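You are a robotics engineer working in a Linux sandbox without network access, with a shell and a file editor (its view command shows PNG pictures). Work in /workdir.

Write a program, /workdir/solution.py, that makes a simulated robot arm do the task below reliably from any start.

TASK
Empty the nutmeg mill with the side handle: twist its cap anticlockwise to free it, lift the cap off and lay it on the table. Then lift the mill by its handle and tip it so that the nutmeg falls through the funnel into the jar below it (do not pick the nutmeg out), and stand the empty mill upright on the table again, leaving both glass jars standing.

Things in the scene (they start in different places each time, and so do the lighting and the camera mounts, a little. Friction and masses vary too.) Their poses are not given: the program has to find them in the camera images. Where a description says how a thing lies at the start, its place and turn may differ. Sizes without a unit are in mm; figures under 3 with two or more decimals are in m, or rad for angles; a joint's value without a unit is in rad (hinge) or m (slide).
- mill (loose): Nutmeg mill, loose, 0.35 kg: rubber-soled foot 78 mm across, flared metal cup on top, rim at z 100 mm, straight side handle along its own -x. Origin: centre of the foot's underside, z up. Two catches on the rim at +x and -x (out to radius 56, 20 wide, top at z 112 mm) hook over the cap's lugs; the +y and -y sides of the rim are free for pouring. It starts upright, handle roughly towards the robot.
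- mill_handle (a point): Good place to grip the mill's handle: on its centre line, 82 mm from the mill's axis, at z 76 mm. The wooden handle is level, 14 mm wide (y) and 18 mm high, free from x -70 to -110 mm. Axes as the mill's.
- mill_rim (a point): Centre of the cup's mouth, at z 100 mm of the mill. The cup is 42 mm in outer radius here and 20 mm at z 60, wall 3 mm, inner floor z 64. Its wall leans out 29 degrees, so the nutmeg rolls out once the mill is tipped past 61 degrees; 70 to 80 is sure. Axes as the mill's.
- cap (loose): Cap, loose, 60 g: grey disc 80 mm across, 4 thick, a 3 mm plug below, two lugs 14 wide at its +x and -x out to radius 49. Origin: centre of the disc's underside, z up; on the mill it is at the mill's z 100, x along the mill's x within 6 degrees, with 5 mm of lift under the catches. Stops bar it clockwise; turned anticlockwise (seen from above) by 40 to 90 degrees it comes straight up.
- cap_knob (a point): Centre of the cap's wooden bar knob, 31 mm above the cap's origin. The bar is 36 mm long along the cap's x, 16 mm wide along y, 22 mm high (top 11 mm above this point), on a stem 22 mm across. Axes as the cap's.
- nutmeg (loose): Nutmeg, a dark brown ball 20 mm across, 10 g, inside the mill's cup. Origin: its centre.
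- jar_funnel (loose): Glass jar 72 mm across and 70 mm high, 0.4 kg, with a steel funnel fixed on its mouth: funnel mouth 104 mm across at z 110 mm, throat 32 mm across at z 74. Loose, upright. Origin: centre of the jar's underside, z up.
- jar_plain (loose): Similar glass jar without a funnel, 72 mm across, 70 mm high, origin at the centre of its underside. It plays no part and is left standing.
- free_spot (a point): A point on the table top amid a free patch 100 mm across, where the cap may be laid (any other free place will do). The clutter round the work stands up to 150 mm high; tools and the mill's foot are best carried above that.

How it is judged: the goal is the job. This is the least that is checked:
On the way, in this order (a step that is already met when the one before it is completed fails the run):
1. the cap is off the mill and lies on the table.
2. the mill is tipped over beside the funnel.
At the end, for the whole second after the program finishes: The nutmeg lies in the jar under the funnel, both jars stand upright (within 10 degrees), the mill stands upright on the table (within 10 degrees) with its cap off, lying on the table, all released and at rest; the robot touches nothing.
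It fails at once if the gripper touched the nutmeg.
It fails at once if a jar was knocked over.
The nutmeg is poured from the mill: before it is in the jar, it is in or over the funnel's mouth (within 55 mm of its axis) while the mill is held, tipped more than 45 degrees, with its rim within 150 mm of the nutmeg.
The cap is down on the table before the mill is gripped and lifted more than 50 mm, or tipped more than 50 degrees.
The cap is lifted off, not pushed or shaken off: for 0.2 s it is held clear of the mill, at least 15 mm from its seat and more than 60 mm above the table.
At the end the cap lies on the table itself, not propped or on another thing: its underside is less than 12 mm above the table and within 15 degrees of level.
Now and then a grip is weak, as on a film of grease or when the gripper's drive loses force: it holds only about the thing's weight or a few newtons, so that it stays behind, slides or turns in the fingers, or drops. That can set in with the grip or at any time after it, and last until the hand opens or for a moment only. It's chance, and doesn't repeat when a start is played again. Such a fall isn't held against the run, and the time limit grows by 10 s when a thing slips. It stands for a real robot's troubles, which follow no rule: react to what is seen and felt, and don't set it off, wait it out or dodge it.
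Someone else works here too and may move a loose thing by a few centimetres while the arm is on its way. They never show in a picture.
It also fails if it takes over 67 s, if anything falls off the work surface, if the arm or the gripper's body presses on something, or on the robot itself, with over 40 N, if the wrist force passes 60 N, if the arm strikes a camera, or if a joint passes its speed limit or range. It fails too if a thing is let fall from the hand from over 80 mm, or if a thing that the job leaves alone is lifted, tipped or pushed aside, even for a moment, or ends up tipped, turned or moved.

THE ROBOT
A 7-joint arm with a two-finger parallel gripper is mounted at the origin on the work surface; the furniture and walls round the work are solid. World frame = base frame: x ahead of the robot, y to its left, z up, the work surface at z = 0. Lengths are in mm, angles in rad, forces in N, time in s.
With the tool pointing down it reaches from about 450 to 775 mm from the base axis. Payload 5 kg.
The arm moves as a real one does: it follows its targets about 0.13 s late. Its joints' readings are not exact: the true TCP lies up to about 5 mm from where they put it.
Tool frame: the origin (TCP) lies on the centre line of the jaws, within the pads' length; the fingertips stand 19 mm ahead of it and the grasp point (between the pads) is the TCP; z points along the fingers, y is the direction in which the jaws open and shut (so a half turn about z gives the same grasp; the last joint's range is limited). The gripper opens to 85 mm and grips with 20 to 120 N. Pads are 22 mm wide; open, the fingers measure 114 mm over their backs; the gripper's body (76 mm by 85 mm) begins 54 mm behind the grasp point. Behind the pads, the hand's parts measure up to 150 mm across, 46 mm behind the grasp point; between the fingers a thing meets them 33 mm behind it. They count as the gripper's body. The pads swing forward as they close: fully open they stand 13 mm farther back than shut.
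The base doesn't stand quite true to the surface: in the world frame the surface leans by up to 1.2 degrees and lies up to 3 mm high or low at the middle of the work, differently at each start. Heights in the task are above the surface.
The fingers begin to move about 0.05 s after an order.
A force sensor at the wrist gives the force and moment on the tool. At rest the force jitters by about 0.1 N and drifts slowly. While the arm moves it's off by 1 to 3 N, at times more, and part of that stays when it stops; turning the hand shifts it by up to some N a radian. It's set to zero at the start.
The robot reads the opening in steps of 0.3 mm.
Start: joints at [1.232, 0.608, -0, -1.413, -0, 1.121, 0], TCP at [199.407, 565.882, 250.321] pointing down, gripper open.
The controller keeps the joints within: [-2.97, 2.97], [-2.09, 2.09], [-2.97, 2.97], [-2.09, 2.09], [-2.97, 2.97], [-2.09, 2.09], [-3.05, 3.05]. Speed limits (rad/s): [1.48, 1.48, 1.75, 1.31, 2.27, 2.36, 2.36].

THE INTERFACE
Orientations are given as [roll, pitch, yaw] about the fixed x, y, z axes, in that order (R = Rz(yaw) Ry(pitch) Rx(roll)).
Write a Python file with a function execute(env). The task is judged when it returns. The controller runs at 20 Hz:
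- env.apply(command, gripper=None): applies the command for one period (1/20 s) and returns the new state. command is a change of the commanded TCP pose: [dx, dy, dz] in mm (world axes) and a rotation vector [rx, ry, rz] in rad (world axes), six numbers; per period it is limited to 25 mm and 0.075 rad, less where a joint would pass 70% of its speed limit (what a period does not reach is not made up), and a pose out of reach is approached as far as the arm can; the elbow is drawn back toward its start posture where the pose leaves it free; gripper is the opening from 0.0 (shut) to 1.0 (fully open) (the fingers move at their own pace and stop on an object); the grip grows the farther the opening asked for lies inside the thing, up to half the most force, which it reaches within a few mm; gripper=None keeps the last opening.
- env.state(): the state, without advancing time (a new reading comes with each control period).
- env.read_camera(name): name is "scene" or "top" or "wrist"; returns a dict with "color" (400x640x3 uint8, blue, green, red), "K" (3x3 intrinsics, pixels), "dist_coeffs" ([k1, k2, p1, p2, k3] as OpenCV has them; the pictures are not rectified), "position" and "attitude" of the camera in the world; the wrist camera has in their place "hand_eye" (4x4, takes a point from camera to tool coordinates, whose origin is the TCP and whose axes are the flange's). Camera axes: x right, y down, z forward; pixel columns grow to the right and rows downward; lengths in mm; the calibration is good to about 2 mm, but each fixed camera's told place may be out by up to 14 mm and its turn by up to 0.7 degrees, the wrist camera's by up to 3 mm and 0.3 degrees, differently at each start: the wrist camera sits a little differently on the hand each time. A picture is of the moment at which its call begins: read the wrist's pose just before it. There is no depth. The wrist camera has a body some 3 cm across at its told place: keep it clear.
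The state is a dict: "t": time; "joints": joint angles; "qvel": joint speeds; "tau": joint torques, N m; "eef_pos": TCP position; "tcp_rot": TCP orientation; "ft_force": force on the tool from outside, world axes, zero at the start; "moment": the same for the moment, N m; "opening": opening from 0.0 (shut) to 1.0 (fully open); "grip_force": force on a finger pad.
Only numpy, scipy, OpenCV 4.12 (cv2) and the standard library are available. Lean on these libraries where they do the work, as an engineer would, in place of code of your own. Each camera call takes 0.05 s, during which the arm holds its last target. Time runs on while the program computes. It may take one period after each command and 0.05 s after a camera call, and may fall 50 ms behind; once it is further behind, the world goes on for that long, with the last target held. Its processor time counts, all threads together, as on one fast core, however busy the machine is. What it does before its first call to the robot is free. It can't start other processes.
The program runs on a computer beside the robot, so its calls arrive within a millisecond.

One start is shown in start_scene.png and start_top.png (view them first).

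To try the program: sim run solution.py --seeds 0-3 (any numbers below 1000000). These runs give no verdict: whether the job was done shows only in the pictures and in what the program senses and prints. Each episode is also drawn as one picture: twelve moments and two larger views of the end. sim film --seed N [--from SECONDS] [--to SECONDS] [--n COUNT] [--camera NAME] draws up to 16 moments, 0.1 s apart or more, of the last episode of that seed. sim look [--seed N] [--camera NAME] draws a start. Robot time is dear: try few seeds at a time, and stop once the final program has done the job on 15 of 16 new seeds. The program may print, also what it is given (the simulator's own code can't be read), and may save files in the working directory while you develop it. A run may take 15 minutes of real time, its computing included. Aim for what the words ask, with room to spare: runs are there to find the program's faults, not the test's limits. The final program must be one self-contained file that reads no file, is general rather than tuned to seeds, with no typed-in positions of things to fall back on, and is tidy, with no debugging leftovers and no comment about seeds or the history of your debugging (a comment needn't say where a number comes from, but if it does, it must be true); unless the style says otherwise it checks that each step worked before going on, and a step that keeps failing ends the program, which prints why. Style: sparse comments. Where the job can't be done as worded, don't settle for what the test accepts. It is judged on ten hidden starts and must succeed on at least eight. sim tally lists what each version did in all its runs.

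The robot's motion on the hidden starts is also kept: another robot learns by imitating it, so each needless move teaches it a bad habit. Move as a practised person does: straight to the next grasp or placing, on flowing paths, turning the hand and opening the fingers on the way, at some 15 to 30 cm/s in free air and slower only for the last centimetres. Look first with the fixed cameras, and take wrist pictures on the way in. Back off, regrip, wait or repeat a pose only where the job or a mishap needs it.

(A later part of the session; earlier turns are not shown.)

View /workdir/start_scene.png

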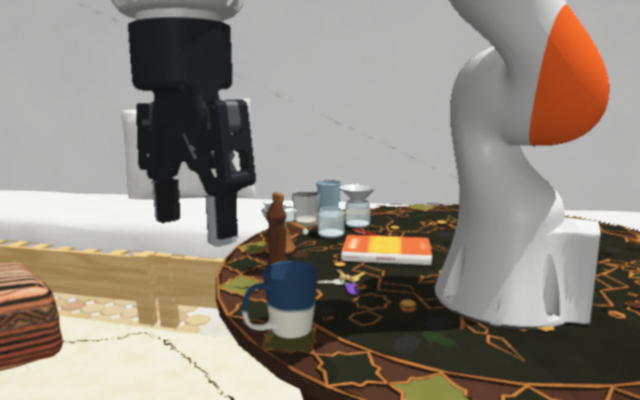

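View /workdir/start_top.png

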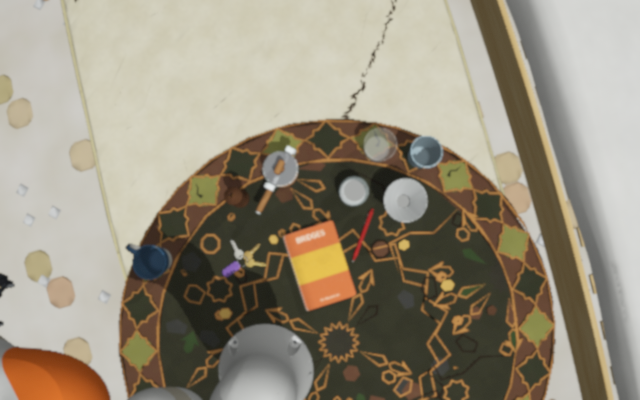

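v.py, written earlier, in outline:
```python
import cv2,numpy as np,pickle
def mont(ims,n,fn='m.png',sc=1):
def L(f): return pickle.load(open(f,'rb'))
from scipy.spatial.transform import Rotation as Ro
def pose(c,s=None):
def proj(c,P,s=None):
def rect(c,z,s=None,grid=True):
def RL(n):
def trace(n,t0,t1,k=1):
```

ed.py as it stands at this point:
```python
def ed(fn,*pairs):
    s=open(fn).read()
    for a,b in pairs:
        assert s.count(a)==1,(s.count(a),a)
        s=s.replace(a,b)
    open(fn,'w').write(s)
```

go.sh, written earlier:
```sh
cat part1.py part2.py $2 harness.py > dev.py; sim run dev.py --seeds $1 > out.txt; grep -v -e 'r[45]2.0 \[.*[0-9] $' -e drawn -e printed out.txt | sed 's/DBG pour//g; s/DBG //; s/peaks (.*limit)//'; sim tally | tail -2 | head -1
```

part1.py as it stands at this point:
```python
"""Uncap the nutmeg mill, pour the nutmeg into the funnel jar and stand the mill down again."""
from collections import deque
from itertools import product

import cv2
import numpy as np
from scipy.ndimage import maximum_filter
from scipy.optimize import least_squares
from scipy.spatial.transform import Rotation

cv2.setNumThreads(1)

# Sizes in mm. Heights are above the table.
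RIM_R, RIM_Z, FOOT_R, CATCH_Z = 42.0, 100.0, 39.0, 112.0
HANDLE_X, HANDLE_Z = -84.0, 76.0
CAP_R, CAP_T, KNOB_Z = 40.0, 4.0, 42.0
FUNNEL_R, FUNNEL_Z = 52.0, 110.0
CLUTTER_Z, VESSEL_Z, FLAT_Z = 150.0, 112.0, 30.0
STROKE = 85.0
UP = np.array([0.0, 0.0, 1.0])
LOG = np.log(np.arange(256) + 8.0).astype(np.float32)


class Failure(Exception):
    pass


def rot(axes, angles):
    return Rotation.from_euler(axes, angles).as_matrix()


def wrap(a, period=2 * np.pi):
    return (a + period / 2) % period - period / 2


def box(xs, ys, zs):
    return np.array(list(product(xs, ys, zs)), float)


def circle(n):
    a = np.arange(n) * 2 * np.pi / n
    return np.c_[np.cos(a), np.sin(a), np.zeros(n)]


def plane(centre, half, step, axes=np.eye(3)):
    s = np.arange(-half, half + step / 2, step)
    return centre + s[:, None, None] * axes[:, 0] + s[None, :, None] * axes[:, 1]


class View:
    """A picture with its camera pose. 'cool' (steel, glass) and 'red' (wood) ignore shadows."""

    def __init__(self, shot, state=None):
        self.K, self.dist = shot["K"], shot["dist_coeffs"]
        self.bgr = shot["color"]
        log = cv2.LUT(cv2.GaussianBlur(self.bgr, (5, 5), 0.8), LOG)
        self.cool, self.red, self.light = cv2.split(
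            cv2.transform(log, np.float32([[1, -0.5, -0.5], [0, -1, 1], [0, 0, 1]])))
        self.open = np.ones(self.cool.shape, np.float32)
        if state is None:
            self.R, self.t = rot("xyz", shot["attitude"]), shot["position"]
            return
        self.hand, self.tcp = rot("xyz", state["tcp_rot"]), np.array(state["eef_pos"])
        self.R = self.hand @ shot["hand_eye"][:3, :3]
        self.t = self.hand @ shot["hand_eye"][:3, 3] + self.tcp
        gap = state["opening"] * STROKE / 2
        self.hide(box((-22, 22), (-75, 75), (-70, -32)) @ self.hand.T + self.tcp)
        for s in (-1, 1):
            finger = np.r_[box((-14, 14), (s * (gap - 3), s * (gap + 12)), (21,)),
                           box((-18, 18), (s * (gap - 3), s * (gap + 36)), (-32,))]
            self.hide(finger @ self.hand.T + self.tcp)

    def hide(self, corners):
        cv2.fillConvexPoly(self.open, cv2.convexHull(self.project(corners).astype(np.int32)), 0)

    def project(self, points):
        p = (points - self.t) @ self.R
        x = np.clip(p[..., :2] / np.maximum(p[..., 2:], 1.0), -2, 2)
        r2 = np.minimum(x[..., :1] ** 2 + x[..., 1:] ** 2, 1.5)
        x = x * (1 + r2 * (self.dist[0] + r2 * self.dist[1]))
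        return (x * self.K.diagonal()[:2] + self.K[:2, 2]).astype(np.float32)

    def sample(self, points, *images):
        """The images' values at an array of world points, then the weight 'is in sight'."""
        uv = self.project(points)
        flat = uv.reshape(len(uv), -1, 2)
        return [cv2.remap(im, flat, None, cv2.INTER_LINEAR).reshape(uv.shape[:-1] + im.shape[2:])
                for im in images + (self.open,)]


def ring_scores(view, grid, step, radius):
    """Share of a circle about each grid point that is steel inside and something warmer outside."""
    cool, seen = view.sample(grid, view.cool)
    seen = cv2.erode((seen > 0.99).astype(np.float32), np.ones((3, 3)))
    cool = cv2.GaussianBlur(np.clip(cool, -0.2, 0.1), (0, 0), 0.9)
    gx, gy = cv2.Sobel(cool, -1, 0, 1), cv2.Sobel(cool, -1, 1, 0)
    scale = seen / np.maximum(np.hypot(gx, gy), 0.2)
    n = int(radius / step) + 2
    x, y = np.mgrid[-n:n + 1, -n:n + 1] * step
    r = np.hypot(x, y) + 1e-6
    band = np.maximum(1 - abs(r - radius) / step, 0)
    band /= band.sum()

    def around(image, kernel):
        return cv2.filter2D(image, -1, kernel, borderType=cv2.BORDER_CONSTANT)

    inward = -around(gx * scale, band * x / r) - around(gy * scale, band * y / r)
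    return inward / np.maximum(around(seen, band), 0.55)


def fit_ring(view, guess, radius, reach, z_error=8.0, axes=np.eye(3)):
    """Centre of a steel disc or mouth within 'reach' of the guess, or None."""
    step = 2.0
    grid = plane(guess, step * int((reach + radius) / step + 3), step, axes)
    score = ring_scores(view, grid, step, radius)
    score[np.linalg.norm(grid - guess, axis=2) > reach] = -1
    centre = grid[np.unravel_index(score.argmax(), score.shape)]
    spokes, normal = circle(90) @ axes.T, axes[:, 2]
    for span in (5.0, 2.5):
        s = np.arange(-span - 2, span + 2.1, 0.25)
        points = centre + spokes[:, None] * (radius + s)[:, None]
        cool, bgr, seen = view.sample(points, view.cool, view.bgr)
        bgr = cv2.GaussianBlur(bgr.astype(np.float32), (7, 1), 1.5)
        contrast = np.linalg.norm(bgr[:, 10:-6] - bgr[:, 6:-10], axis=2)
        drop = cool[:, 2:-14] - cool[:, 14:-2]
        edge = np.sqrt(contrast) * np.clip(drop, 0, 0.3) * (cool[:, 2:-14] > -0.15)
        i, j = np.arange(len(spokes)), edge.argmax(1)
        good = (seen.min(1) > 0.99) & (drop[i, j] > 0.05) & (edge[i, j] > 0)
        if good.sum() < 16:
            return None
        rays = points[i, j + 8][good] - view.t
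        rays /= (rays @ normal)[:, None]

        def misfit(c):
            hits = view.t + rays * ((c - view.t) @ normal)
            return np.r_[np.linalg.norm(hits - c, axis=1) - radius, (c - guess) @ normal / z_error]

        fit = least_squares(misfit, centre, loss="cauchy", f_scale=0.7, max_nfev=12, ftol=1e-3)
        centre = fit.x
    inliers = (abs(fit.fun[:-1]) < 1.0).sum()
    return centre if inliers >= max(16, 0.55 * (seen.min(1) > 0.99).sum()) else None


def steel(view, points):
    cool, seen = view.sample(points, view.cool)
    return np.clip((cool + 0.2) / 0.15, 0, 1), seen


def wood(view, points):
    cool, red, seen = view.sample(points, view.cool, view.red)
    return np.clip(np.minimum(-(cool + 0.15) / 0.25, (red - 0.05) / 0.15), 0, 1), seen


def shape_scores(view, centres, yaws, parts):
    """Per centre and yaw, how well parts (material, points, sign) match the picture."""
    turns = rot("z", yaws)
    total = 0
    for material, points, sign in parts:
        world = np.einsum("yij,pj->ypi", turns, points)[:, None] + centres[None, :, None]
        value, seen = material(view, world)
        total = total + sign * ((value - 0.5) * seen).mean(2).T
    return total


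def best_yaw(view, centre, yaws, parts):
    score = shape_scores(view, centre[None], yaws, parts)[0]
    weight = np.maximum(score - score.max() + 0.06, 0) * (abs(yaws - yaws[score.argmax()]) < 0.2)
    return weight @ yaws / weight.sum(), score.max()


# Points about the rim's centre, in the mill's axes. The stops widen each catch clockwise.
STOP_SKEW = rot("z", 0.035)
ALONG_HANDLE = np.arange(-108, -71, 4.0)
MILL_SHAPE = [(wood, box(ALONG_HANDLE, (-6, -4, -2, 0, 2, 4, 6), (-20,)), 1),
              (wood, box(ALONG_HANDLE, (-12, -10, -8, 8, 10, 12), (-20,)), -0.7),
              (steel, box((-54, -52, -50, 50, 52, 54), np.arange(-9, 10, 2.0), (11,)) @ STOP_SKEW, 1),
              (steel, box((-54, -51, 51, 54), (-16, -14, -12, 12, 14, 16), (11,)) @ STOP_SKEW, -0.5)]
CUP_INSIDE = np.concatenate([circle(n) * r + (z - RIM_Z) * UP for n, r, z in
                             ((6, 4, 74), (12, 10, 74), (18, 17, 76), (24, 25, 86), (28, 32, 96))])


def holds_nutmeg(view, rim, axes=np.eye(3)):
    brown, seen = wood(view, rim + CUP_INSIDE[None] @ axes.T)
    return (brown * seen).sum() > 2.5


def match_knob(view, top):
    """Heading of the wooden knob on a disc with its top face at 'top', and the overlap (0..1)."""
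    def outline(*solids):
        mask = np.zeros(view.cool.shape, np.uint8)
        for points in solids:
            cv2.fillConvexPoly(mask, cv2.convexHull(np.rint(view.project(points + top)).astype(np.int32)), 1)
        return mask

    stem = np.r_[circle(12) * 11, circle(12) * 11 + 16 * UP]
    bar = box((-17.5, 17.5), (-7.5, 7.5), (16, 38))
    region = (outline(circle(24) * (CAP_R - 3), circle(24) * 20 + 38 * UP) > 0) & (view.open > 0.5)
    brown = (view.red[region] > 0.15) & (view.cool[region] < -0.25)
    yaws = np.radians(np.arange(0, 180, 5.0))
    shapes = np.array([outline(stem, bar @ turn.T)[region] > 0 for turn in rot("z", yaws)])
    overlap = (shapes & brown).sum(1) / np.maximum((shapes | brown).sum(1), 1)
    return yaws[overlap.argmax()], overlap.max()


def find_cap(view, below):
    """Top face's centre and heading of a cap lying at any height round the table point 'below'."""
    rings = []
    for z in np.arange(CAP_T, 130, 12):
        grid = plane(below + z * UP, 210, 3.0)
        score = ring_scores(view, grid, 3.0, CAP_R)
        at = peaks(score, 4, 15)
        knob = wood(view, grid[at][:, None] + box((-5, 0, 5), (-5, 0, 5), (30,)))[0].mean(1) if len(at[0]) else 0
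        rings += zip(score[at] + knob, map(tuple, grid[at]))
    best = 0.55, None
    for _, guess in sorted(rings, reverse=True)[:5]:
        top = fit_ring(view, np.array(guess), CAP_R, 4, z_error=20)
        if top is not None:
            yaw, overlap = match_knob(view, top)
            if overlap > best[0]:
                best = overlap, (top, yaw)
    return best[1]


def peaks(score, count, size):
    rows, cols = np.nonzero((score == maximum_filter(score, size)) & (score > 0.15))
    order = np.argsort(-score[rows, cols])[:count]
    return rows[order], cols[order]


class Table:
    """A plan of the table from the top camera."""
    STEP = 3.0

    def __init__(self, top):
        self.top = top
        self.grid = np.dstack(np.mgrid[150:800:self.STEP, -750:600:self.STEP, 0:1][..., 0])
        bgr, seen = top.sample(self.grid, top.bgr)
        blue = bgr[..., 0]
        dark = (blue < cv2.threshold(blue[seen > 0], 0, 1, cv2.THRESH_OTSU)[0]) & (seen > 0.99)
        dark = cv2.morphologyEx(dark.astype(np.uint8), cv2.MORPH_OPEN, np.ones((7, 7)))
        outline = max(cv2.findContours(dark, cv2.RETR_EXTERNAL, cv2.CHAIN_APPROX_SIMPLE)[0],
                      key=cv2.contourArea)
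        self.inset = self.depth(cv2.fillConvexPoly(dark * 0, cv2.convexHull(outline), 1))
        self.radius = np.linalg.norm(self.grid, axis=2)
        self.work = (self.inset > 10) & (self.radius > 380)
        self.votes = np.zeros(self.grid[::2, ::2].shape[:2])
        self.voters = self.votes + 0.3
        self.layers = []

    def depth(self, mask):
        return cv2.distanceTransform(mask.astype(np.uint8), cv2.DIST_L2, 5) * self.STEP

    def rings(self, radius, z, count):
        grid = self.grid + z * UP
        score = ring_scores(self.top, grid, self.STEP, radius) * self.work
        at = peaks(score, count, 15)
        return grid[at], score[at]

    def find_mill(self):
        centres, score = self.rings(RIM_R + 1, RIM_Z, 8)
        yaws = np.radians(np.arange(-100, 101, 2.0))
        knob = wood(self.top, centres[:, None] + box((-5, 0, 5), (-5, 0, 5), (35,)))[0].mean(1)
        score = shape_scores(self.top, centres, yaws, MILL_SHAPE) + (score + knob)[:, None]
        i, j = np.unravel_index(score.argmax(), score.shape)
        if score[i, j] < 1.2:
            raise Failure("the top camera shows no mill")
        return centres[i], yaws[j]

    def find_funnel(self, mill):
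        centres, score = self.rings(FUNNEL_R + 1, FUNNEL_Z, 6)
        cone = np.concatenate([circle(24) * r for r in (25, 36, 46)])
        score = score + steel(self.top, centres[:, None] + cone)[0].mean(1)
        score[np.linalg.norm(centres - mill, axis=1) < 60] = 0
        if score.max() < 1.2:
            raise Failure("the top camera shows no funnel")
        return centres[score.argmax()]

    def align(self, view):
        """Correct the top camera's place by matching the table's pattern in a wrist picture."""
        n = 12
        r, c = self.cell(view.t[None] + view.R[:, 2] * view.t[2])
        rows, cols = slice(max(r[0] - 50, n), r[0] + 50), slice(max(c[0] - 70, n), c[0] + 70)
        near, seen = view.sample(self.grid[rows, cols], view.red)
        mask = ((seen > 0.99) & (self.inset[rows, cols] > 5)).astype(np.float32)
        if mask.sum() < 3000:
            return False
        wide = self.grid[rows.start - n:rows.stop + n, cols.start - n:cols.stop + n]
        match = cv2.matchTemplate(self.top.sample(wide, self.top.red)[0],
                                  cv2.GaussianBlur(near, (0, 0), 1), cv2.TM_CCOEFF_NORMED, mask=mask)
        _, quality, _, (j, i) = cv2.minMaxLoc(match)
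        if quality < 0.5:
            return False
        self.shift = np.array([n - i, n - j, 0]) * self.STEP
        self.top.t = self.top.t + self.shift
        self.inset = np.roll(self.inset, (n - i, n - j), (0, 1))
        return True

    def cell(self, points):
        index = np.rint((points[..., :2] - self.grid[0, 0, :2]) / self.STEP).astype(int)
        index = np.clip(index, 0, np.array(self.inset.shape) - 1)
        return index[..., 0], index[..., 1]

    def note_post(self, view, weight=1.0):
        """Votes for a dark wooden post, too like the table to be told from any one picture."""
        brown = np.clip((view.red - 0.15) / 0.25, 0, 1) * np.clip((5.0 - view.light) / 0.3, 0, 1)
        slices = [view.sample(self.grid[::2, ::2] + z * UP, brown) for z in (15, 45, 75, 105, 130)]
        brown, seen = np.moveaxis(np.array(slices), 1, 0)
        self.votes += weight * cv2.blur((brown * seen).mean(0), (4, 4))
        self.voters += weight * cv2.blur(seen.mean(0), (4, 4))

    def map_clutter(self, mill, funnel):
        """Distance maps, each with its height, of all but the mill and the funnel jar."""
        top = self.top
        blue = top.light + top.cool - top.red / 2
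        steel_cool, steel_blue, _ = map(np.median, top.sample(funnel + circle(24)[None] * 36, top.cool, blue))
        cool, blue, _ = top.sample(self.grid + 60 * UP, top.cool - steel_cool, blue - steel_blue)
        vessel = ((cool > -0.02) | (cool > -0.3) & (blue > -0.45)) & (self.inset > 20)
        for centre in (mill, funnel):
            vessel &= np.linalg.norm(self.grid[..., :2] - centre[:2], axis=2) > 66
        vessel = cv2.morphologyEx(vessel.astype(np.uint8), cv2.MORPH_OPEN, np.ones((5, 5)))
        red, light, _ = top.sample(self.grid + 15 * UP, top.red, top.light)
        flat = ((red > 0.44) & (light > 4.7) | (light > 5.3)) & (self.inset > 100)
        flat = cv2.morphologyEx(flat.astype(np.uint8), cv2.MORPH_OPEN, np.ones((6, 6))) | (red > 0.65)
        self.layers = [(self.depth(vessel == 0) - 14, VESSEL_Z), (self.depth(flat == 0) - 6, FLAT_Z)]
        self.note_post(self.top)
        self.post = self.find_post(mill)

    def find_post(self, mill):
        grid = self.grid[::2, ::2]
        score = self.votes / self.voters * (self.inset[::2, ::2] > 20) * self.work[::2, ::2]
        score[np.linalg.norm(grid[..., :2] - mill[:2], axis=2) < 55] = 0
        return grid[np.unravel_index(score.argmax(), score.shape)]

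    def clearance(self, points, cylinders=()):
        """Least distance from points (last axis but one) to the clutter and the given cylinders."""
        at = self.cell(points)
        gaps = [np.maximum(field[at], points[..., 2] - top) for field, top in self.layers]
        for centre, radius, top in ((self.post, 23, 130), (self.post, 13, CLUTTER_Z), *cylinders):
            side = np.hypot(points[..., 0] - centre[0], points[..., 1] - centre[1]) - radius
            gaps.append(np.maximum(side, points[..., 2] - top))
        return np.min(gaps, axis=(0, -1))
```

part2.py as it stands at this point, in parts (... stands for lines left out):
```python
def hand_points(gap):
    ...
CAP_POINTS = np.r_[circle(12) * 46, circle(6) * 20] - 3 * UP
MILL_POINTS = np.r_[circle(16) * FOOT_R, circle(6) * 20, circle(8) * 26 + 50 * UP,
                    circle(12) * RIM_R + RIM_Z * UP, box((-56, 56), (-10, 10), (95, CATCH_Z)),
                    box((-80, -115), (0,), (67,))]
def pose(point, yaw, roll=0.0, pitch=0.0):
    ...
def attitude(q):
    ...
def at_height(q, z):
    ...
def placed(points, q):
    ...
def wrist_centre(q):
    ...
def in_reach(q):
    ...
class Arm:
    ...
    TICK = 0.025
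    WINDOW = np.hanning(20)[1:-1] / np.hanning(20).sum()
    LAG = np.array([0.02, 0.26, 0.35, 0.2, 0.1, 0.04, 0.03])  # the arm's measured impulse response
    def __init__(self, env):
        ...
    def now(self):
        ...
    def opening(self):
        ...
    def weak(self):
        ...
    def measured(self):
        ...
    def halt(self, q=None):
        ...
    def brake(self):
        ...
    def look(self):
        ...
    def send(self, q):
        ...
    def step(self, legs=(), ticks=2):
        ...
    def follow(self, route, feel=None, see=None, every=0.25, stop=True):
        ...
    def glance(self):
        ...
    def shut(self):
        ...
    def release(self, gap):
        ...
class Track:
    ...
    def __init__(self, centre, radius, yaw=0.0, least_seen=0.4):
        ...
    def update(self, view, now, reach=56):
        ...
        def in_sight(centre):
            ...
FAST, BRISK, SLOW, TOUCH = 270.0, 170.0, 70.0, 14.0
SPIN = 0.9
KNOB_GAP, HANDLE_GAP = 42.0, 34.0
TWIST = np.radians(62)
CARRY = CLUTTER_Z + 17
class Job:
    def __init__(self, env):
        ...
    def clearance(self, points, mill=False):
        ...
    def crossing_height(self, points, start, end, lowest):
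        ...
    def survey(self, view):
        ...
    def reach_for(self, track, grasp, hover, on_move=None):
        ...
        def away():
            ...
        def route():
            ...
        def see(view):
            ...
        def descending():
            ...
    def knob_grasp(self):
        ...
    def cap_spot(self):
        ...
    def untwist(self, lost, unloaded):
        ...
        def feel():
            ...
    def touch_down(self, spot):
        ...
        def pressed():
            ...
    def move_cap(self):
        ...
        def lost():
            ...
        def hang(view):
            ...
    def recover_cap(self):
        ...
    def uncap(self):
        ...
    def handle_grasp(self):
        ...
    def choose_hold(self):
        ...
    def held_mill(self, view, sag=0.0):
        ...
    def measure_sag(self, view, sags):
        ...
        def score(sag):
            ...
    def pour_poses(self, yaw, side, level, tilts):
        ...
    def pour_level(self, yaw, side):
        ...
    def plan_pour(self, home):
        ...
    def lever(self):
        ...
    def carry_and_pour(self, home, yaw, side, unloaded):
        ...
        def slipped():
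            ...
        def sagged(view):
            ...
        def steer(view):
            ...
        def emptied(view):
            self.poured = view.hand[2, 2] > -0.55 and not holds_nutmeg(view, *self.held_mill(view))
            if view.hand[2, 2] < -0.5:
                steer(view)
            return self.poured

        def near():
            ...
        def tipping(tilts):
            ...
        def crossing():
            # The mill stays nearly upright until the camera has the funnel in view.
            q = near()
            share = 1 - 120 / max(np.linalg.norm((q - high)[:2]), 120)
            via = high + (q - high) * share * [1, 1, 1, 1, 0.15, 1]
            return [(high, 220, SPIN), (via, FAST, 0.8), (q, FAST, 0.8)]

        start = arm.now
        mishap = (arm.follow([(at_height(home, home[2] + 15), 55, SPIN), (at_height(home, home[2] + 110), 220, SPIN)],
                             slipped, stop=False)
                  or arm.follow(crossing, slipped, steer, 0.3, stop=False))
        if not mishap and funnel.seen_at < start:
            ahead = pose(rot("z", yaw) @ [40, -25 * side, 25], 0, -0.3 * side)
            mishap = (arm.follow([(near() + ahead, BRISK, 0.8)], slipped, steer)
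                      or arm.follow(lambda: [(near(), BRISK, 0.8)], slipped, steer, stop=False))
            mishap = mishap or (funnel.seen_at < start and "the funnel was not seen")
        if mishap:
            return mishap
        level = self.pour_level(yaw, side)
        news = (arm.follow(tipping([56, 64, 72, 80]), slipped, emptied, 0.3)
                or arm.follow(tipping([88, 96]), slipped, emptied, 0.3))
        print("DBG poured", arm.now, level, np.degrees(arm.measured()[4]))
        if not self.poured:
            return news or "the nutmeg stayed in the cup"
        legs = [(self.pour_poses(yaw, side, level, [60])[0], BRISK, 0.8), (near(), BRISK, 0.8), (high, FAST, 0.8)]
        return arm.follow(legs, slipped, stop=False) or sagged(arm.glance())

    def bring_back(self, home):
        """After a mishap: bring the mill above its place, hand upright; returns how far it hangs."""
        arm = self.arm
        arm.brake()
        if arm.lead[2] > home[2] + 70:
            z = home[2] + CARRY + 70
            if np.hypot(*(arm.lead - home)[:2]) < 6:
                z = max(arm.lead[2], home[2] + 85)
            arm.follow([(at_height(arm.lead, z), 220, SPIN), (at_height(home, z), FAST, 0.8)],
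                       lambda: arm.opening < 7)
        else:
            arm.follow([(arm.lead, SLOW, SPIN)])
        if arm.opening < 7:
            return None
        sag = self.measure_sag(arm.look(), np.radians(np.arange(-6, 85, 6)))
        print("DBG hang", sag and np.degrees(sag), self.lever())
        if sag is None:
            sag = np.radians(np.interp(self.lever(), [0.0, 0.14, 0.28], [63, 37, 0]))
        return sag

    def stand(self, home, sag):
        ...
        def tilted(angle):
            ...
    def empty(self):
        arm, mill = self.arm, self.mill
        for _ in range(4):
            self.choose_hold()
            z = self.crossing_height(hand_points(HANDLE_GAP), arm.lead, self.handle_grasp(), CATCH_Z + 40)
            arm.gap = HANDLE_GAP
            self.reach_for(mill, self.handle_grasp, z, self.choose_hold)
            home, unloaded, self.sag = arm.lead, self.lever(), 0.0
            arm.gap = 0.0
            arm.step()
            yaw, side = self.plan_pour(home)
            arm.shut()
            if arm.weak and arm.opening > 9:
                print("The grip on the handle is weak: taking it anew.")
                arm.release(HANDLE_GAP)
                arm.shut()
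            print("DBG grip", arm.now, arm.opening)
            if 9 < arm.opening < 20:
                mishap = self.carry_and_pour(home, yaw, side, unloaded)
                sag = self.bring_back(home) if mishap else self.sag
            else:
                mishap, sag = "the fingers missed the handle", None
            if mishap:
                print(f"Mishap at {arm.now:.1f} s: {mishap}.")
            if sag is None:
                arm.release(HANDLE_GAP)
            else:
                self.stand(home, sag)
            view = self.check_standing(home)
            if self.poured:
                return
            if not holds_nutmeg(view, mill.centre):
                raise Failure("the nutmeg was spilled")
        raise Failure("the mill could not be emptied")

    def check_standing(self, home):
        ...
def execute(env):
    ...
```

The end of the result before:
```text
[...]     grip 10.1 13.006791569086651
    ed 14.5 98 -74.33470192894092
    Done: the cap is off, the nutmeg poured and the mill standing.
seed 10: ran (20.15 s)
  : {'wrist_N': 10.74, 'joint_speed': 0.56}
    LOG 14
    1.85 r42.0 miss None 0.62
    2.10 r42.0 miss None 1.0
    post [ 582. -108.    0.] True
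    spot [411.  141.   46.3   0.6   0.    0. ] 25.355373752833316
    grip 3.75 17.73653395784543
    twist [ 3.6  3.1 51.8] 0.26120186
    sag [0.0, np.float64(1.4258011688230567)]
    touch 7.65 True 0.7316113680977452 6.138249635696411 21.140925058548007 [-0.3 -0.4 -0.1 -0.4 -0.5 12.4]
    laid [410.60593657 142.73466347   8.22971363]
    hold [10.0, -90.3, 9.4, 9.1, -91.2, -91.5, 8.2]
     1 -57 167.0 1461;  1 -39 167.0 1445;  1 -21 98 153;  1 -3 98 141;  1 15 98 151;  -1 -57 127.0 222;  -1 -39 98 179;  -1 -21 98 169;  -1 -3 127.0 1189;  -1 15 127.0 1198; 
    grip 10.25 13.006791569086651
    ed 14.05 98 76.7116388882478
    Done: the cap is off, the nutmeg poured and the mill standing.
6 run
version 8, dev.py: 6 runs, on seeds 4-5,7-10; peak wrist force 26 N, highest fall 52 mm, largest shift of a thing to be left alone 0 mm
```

```bash
cd /workdir; awk '/^seed 9/,/^seed 10/' out.txt | grep r52; cat >> v.py <<'E'
def ends(ns,fn='m2.png'):
    o=[]
    for n in ns:
        st,sh=RL(n); a=sh[0][2]['color'][100:260,200:520]; b=sh[-1][2]['color'][100:260,200:520].copy(); c=sh[-2][2]['color'][130:250,170:410]
        cv2.putText(b,str(n),(5,25),0,.8,(0,0,255),2)
        o+=[cv2.resize(x,(640,320),interpolation=cv2.INTER_CUBIC) for x in (a,b,c)]
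    mont(o,3,fn)
E
python3 -c "
from v import *
shots(13,12.3,16,4); ends(range(9,15))"
```

View /workdir/m.png

View /workdir/m2.png

```text
    DBG 11.80 r52.0 [ 476.9 -274.7  116.6] [ 476.9 -274.7  116.6] 0.0 0.54 
    DBG 12.10 r52.0 [ 475.6 -281.   111.4] [ 475.7 -280.4  112. ] 0.0 0.71 
    DBG 13.00 r52.0 [ 476.7 -277.8  110.7] [ 476.1 -279.3  111.4] 0.0 0.51 
    DBG 13.30 r52.0 [ 476.8 -277.1  111.1] [ 476.5 -277.9  111.2] 0.0 0.62 
    DBG 13.60 r52.0 [ 476.5 -276.5  110.7] [ 476.5 -277.4  111.1] 0.0 0.46
```

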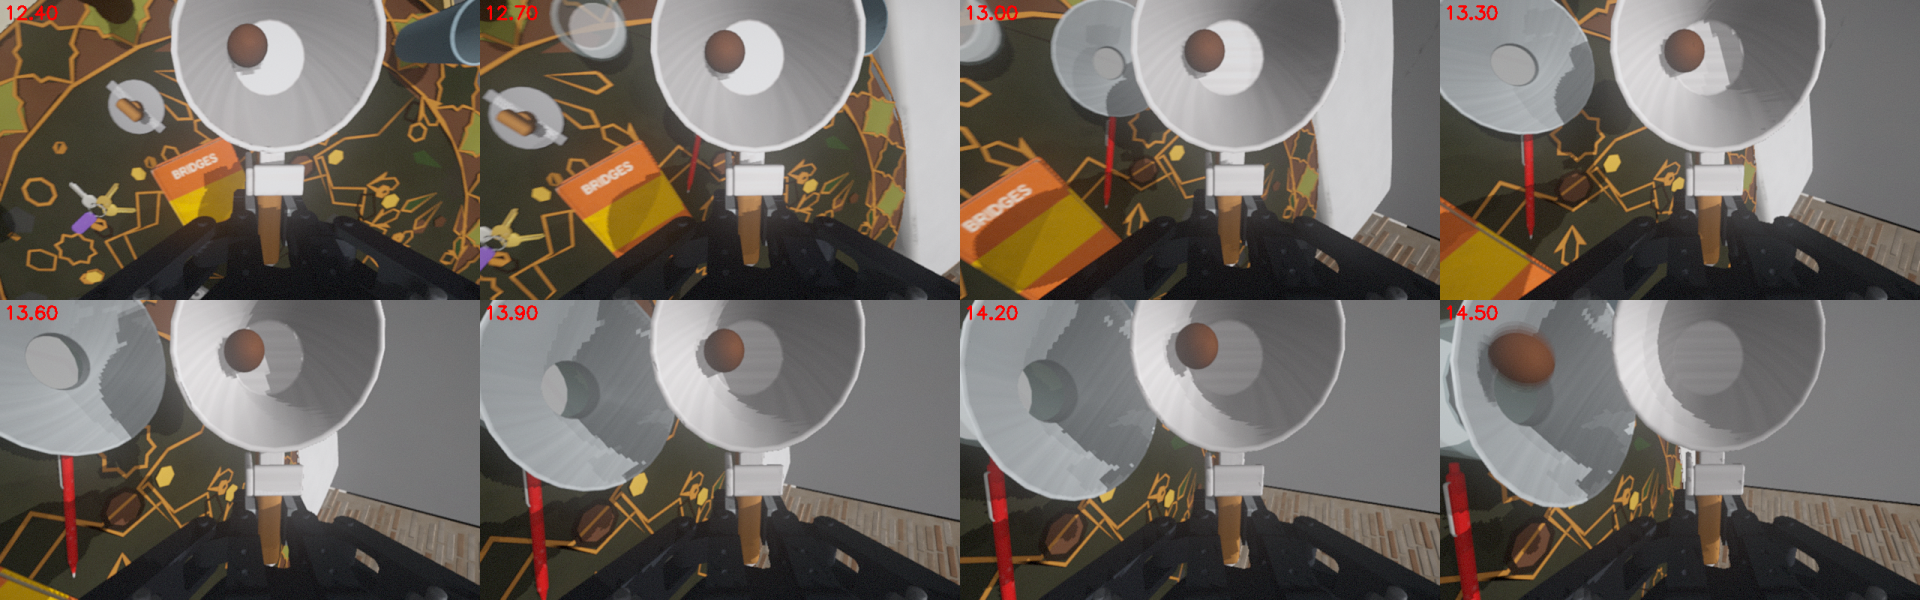

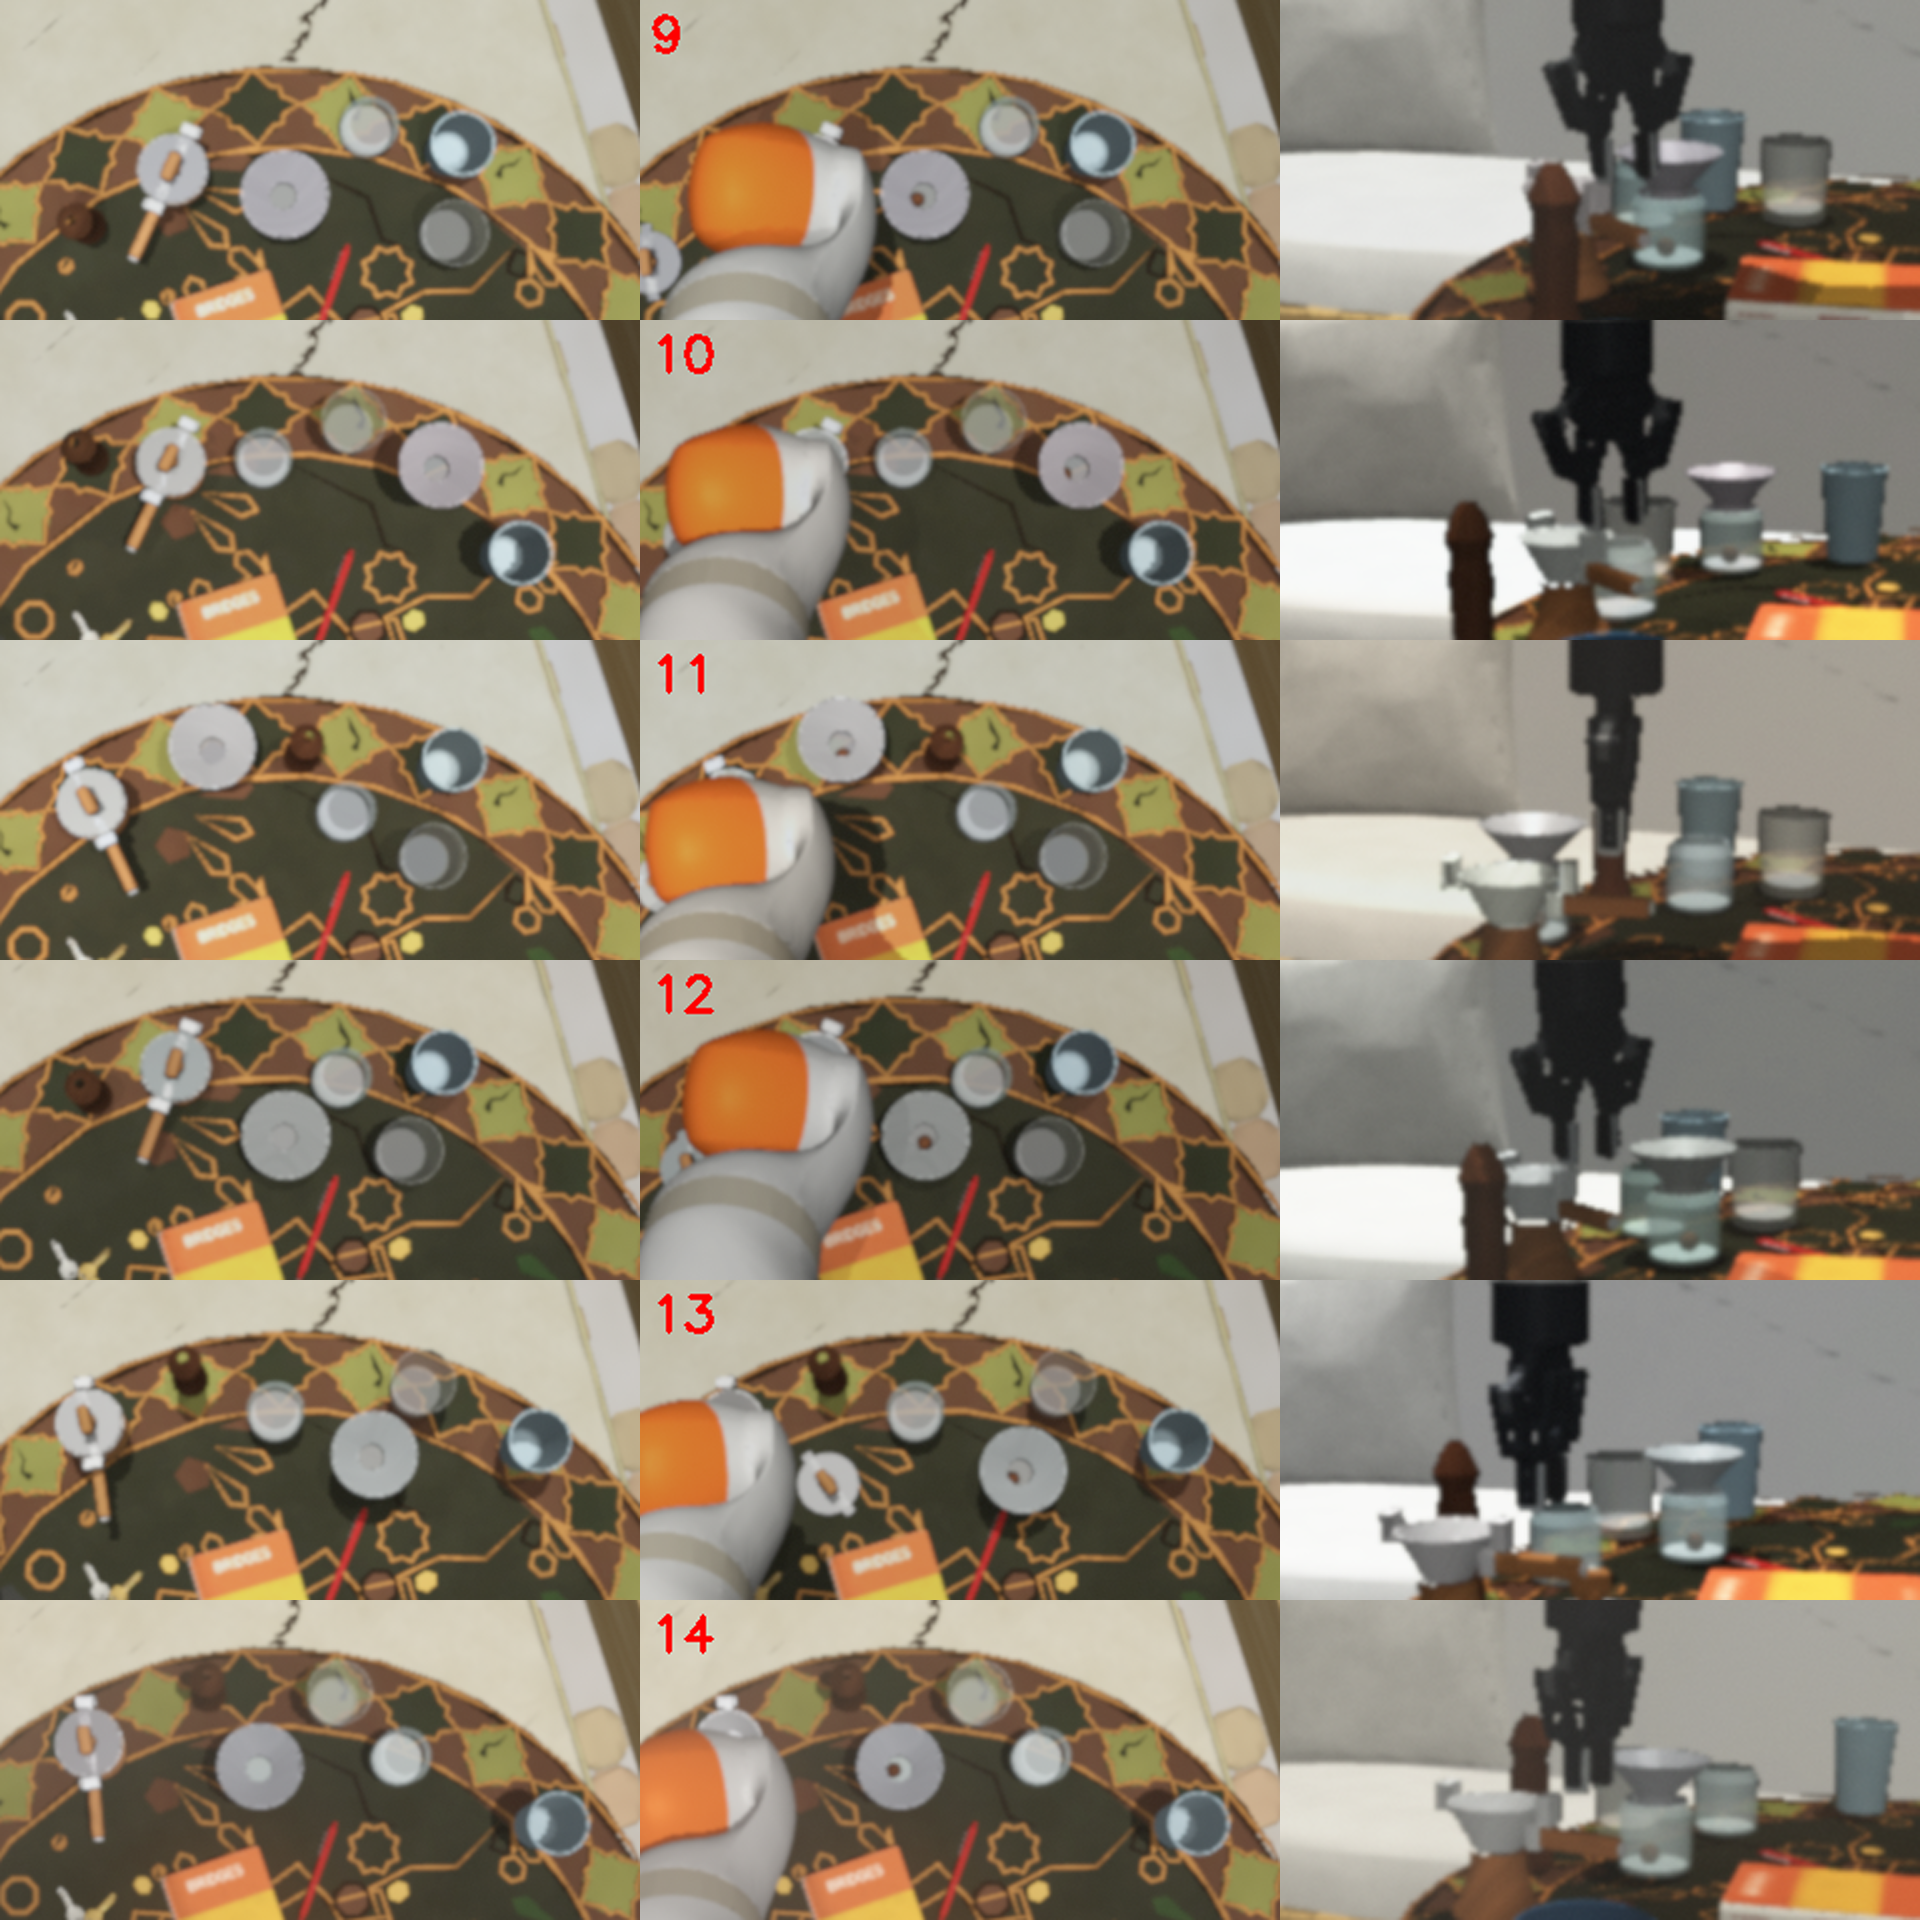

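```bash
cd /workdir; cat >> v.py <<'E'
def speeds(ns,fn='m.png'):
    o=[]
    for n in ns:
        st,sh=RL(n); t=np.array([s['t'] for c,g,s in st]); P=np.array([s['eef_pos'] for c,g,s in st])
        R=Ro.from_euler('xyz',[s['tcp_rot'] for c,g,s in st]); w=(R[1:]*R[:-1].inv()).magnitude()/np.diff(t)
        v=np.linalg.norm(np.diff(P,axis=0),axis=1)/np.diff(t); F=np.array([np.linalg.norm(s['ft_force']) for c,g,s in st])
        im=np.full((330,1900,3),255,np.uint8); k=1900/max(t[-1],22)
        for y in (0,100,200,300): cv2.line(im,(0,320-y),(1900,320-y),(220,220,220))
        for x in range(int(t[-1])+1): cv2.putText(im,str(x),(int(x*k),12),0,.4,(0,0,0))
        for tt,y,col in ((t[1:],v,(255,0,0)),(t[1:],w*200,(0,160,0)),(t,P[:,2],(150,150,150)),(t,F*8,(0,0,255)),(t,[s['opening']*85 for c,g,s in st],(200,0,200))):
            cv2.polylines(im,[np.c_[tt*k,320-np.array(y)].astype(np.int32)],False,col,1,cv2.LINE_AA)
        o.append(im)
    mont(o,1,fn)
E
python3 -c "
from v import *
speeds([10,11,13,14])"
```

View /workdir/m.png

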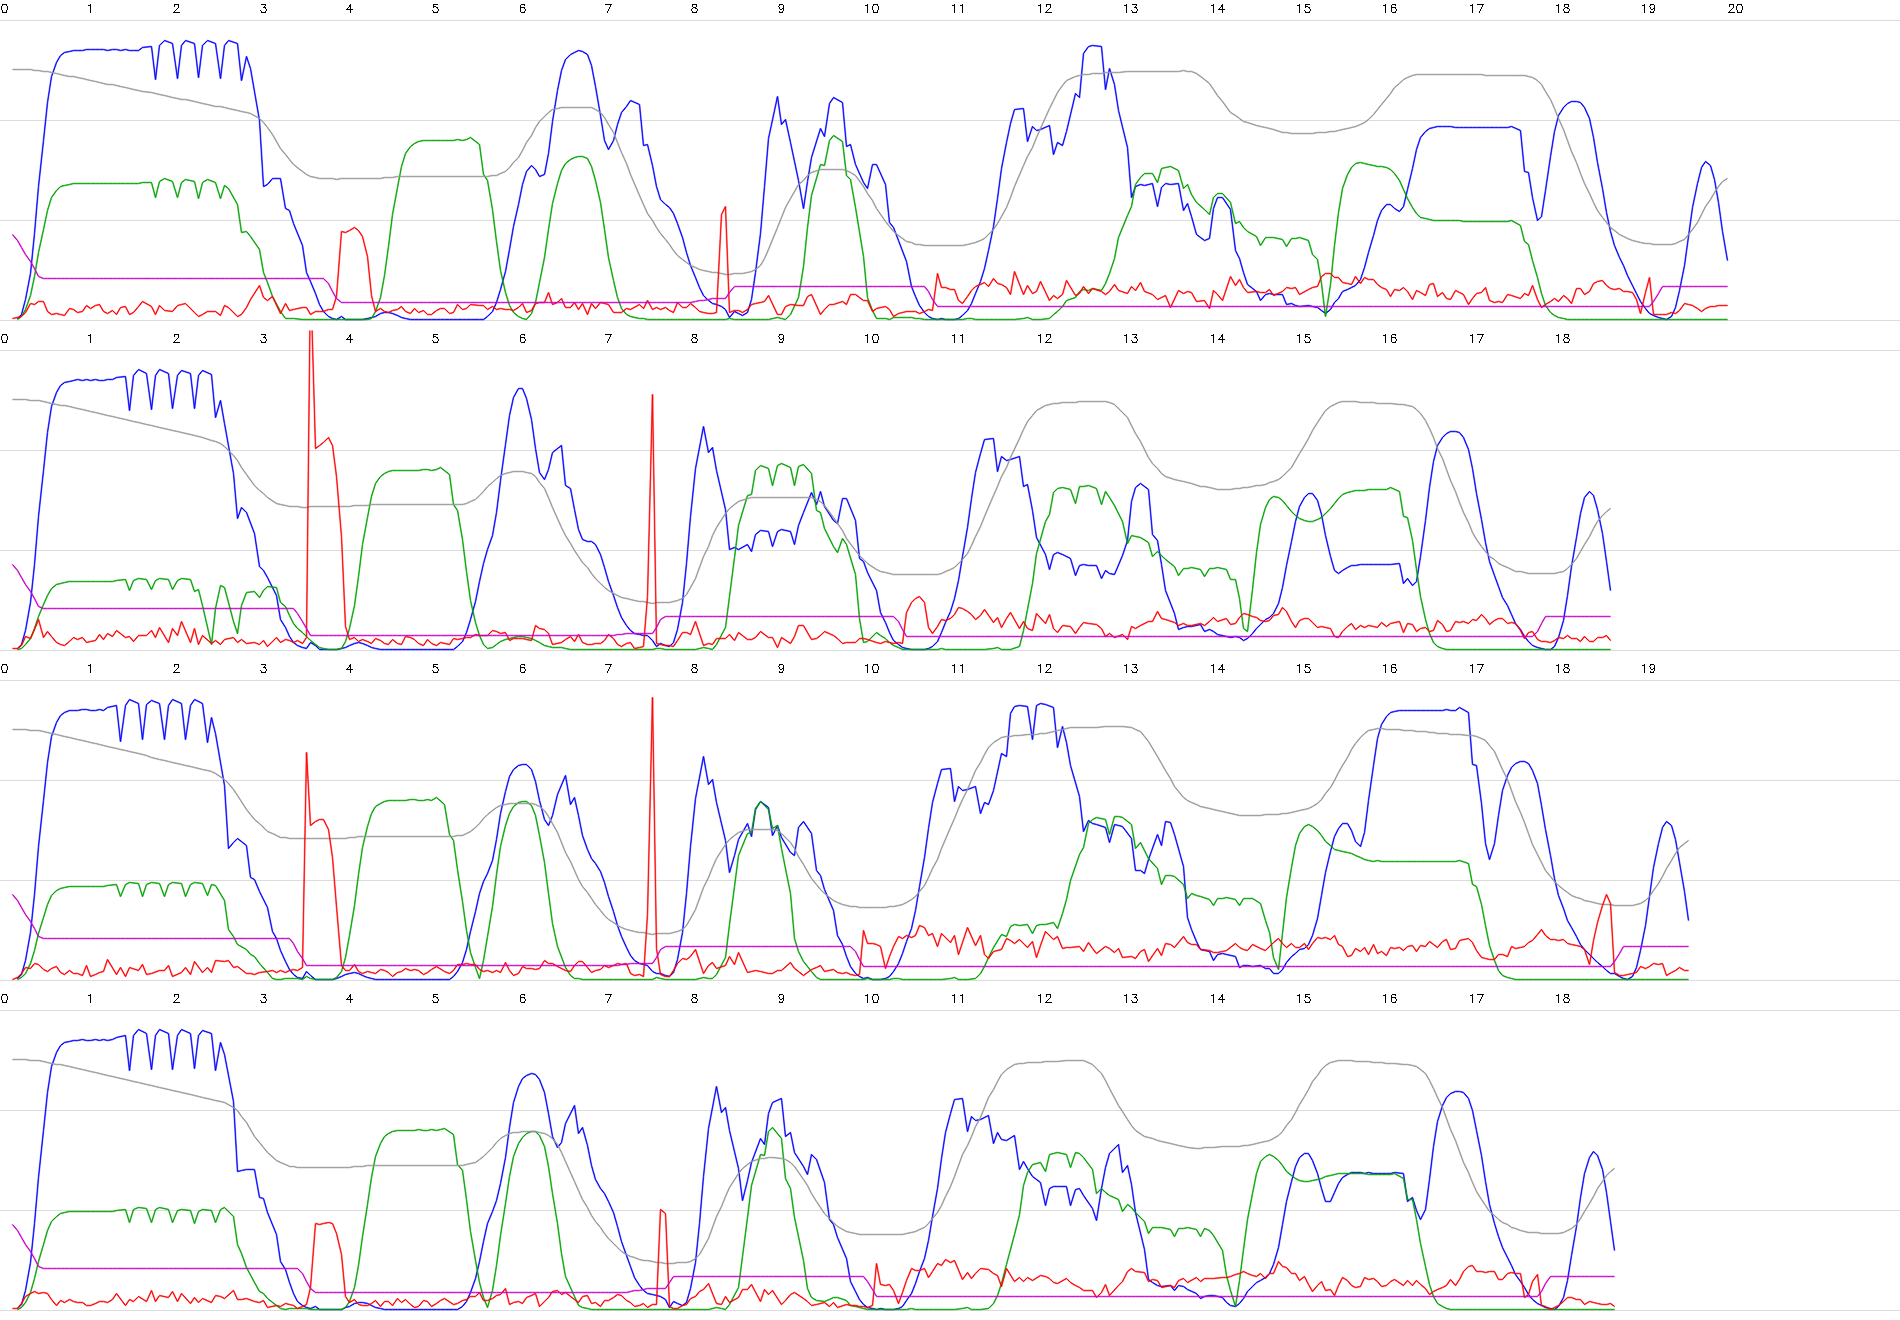

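```bash
cd /workdir; python3 - <<'E'
from ed import ed
ed('part1.py',("40.0, 4.0, 42.0","40.0, 4.0, 36.0"))
ed('part2.py',
("""            if view.hand[2, 2] < -0.5:
                steer(view)
""","""            if view.hand[2, 2] < -0.38:
                steer(view)
"""),
("slipped, emptied, 0.3)\n                or arm.follow(tipping([88, 96]), slipped, emptied, 0.3))","slipped, emptied)\n                or arm.follow(tipping([88, 96]), slipped, emptied))"),
("""        legs = [(self.pour_poses(yaw, side, level, [60])[0], BRISK, 0.8), (near(), BRISK, 0.8), (high, FAST, 0.8)]
""","""        self.make_room(home)
        legs = [(self.pour_poses(yaw, side, level, [60])[0], BRISK, 0.8), (near(), BRISK, 0.8),
                (at_height(home, high[2]), FAST, 0.8)]
"""),
("""    def bring_back(self, home):""","""    def make_room(self, home):
        \"\"\"Shift the mill's place if the funnel jar has been moved up to it meanwhile.\"\"\"
        apart = (self.mill.centre - self.funnel.centre) * [1, 1, 0]
        shift = apart * max((FUNNEL_R + RIM_R + 14) / np.linalg.norm(apart) - 1, 0)
        home[:3] += shift
        self.mill.centre = self.mill.centre + shift

    def bring_back(self, home):"""),
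("home, unloaded, self.sag = arm.lead, self.lever(), 0.0","home, unloaded, self.sag = arm.lead.copy(), self.lever(), 0.0"),
)
E
cat > inject.py <<'E'

_plain = execute
def execute(env):
    import os
    names = open('/workdir/scn.txt').read().split()
    for i, name in enumerate(names):
        try: open(f'/workdir/lock/{i}', 'x'); break
        except FileExistsError: pass
    print('SCENARIO', name)
    kind, *arg = name.split(':'); arg = [float(a) for a in arg]
    class I:
        grips = 0; held = False; t0 = None; done = False; maxroll = 0; z0 = 0; last = None; empty = 0; p0 = None
        def state(s): return s.fake(env.state())
        def fake(s, st):
            if s.t0 is not None and not s.done: st = dict(st, grip_force=58.)
            return st
        def read_camera(s, n):
            st = env.state(); r = env.read_camera(n)
            if kind == 'shift' and n == 'wrist' and not s.done:
                if s.grips == arg[0] and not s.held and st['eef_pos'][2] < arg[1] and s.last is not None and st['eef_pos'][2] < s.last - 5:
                    s.done = True; print('INJ shift ends', st['t'])
                elif s.grips == arg[0] and not s.held and st['eef_pos'][2] > 100:
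                    H = r['hand_eye'].copy(); H[:3, 3] += rot('xyz', st['tcp_rot']).T @ [15, 22, 0]; r = dict(r, hand_eye=H)
                s.last = st['eef_pos'][2]
            return r
        def apply(s, c, gripper=None):
            st = env.state()
            if not s.held and gripper == 0 and st['grip_force'] > 40: s.held = True; s.grips += 1; s.z0 = st['eef_pos'][2]; s.p0 = st['eef_pos']
            if gripper > .3:
                s.held = False
                if s.t0 is not None: s.done = True
            roll = np.degrees(np.arccos(-rot('xyz', st['tcp_rot'])[2, 2])); s.maxroll = max(s.maxroll, roll)
            if s.held and s.t0 is None and kind != 'shift':
                up = st['eef_pos'][2] - s.z0; far = np.hypot(*(st['eef_pos'] - s.p0)[:2])
                if (kind == 'cap' and s.grips == 1 and far > arg[0]) or (kind == 'lift' and s.grips == 2 and up >= arg[0]) \
                   or (kind == 'back' and s.maxroll > 65 and roll < arg[0]):
                    s.t0 = st['t']; print('INJ', s.t0)
            if s.t0 is not None and not s.done:
                if st['t'] - s.t0 > arg[1] - .01 or s.empty > 3: s.done = True
                else:
                    gripper = (24 if kind == 'cap' else arg[2]) / 85
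                    s.empty = s.empty + 1 if st['grip_force'] < .2 else 0
            return s.fake(env.apply(c, gripper))
    _plain(I())
E
cat > inj.sh <<'E'
rm -rf lock; mkdir lock; echo $2 > scn.txt; bash go.sh $1 inject.py | grep -v -e '^ *1 -' -e miss -e '^ *hold' -e '^ *post' -e '^ *spot' -e '^ *sag'
E
bash inj.sh 11-16 "cap:70:0.25 lift:-1:99:13.9 lift:120:0.1:13.9 back:20:99:13.9 shift:0:185 shift:1:125"
```

```text
seed 11: ran (23.6 s)
  : {'wrist_N': 10.7, 'joint_speed': 0.58}
    LOG 18
    SCENARIO back:20:99:13.9
    grip 4.25 18.32775175644028
    twist [-23.8 -26.2  22.5] 0.25987428
    touch 9.45 True -8.038982455204398 1.1330162733793259 21.732142857142854 [ 0.  -0.2 -0.1 -0.3 -0.2  2.8]
    laid [418.64971092 130.13271859   4.21252232]
    grip 12.6 13.006791569086651
    ed 16.1 98 73.24054171129202
    INJ 17.9
    Stopped: the mill is not to be seen standing upright.
seed 12: ran (40.5 s)
  : {'wrist_N': 10.68, 'joint_speed': 0.56}
    LOG 15
    SCENARIO lift:-1:99:13.9
    grip 4.1 18.32775175644028
    twist [-8.5 -9.5 39.2] 0.25
    touch 9.4 True -5.612546007285239 5.809968262910843 21.327751756440275 [-0.4 -0.  -0.2 -0.3 -0.4 10.1]
    laid [401.9628831  158.5227844    6.53718356]
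    INJ 12.5
    grip 12.55 13.006791569086651
    hang None -0.03273711334461855
    Mishap at 13.5 s: the mill slipped.
    21.15 r42.0 [622.5 -56.5 102.6] [622.5 -56.5 102.6] 7.9 0.54 MOVED
    grip 23.0 13.006791569086651
    hang 0.330993933290713 0.10886749577482681
    Mishap at 25.4 s: the mill slipped.
    grip 29.5 13.006791569086651
    ed 33.85 98 73.54211267617264
    Done: the cap is off, the nutmeg poured and the mill standing.
seed 13: ran (24.08 s, 0.08 s of it while the program computed)
  : {'wrist_N': 10.97, 'joint_speed': 0.7}; upsets: ['jar_funnel was moved 32 mm at 14.8 s']
    LOG 16
    SCENARIO cap:70:0.25
    grip 3.8 18.32775175644028
    twist [ 5.3  4.5 53.2] 0.2500094
    INJ 6.15
    touch 8.65 None -11.632004043844798 0.0 0.0 [ 0.2  0.3 -0.   0.1  0.2  0.2]
    laid None
    cap found [399.9871527   80.14240656  14.60839044] 40.0
    grip 12.1833 13.006791569086651
    14.78 r52.0 [ 429.2 -453.2  111.5] [ 429.2 -453.2  111.5] 0.0 0.54 MOVED
    ed 17.1333 98 -76.85414974833834
    Done: the cap is off, the nutmeg poured and the mill standing.
seed 14: ran (18.85 s)
  : {'wrist_N': 37.31, 'joint_speed': 0.54}
    LOG 17
    SCENARIO lift:120:0.1:13.9
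    grip 3.8 18.623360655737706
    twist [ 4.7  5.2 53.8] 0.26705286
    touch 8.05 True -4.912045340280166 14.417645470239222 16.784836065573767 [-0.2  0.1  0.3 -0.   0.5 28.4]
    laid [442.90526331 133.39640825   5.00395105]
    grip 10.7 13.006791569086651
    INJ 11.85
    hang 23.799516526292436 0.1861536362231527
    Mishap at 13.1 s: the mill turned in the fingers.
    Stopped: the nutmeg was spilled.
seed 15: stopped at 3.31 s: the force at the wrist passed 60 N (3.31 s)
  : {'wrist_N': 60.33, 'joint_speed': 0.4}
    LOG 19
    SCENARIO shift:0:185
    INJ shift ends 3.1
    3.10 r42.0 [553.1 -22.   99. ] [553.1 -22.   99. ] -13.4 0.64 MOVED
seed 16: ran (22.6 s)
  : {'wrist_N': 10.1, 'joint_speed': 0.53}; upsets: ['jar_funnel was moved 20 mm at 14.4 s']
    LOG 20
    SCENARIO shift:1:125
    grip 4.25 18.32775175644028
    twist [-6.3 -7.  41.7] 0.24320841
    touch 9.05 True -2.8157698810450853 1.1270582489669323 21.732142857142854 [-0.4 -0.5 -0.5 -0.4 -0.5  2.4]
    INJ shift ends 9.6
    laid [420.21426821 104.67780013   9.36799126]
    grip 11.85 13.006791569086651
    14.45 r52.0 doubt [ 439.14229628 -457.42997767  116.36193535] 0.38
    ed 15.95 98 69.83527590939276
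    Done: the cap is off, the nutmeg poured and the mill standing.
6 run
version 9, dev.py: 6 runs, on seeds 11-16; peak wrist force 60 N, highest fall 88 mm, largest shift of a thing to be left alone 0 mm
```

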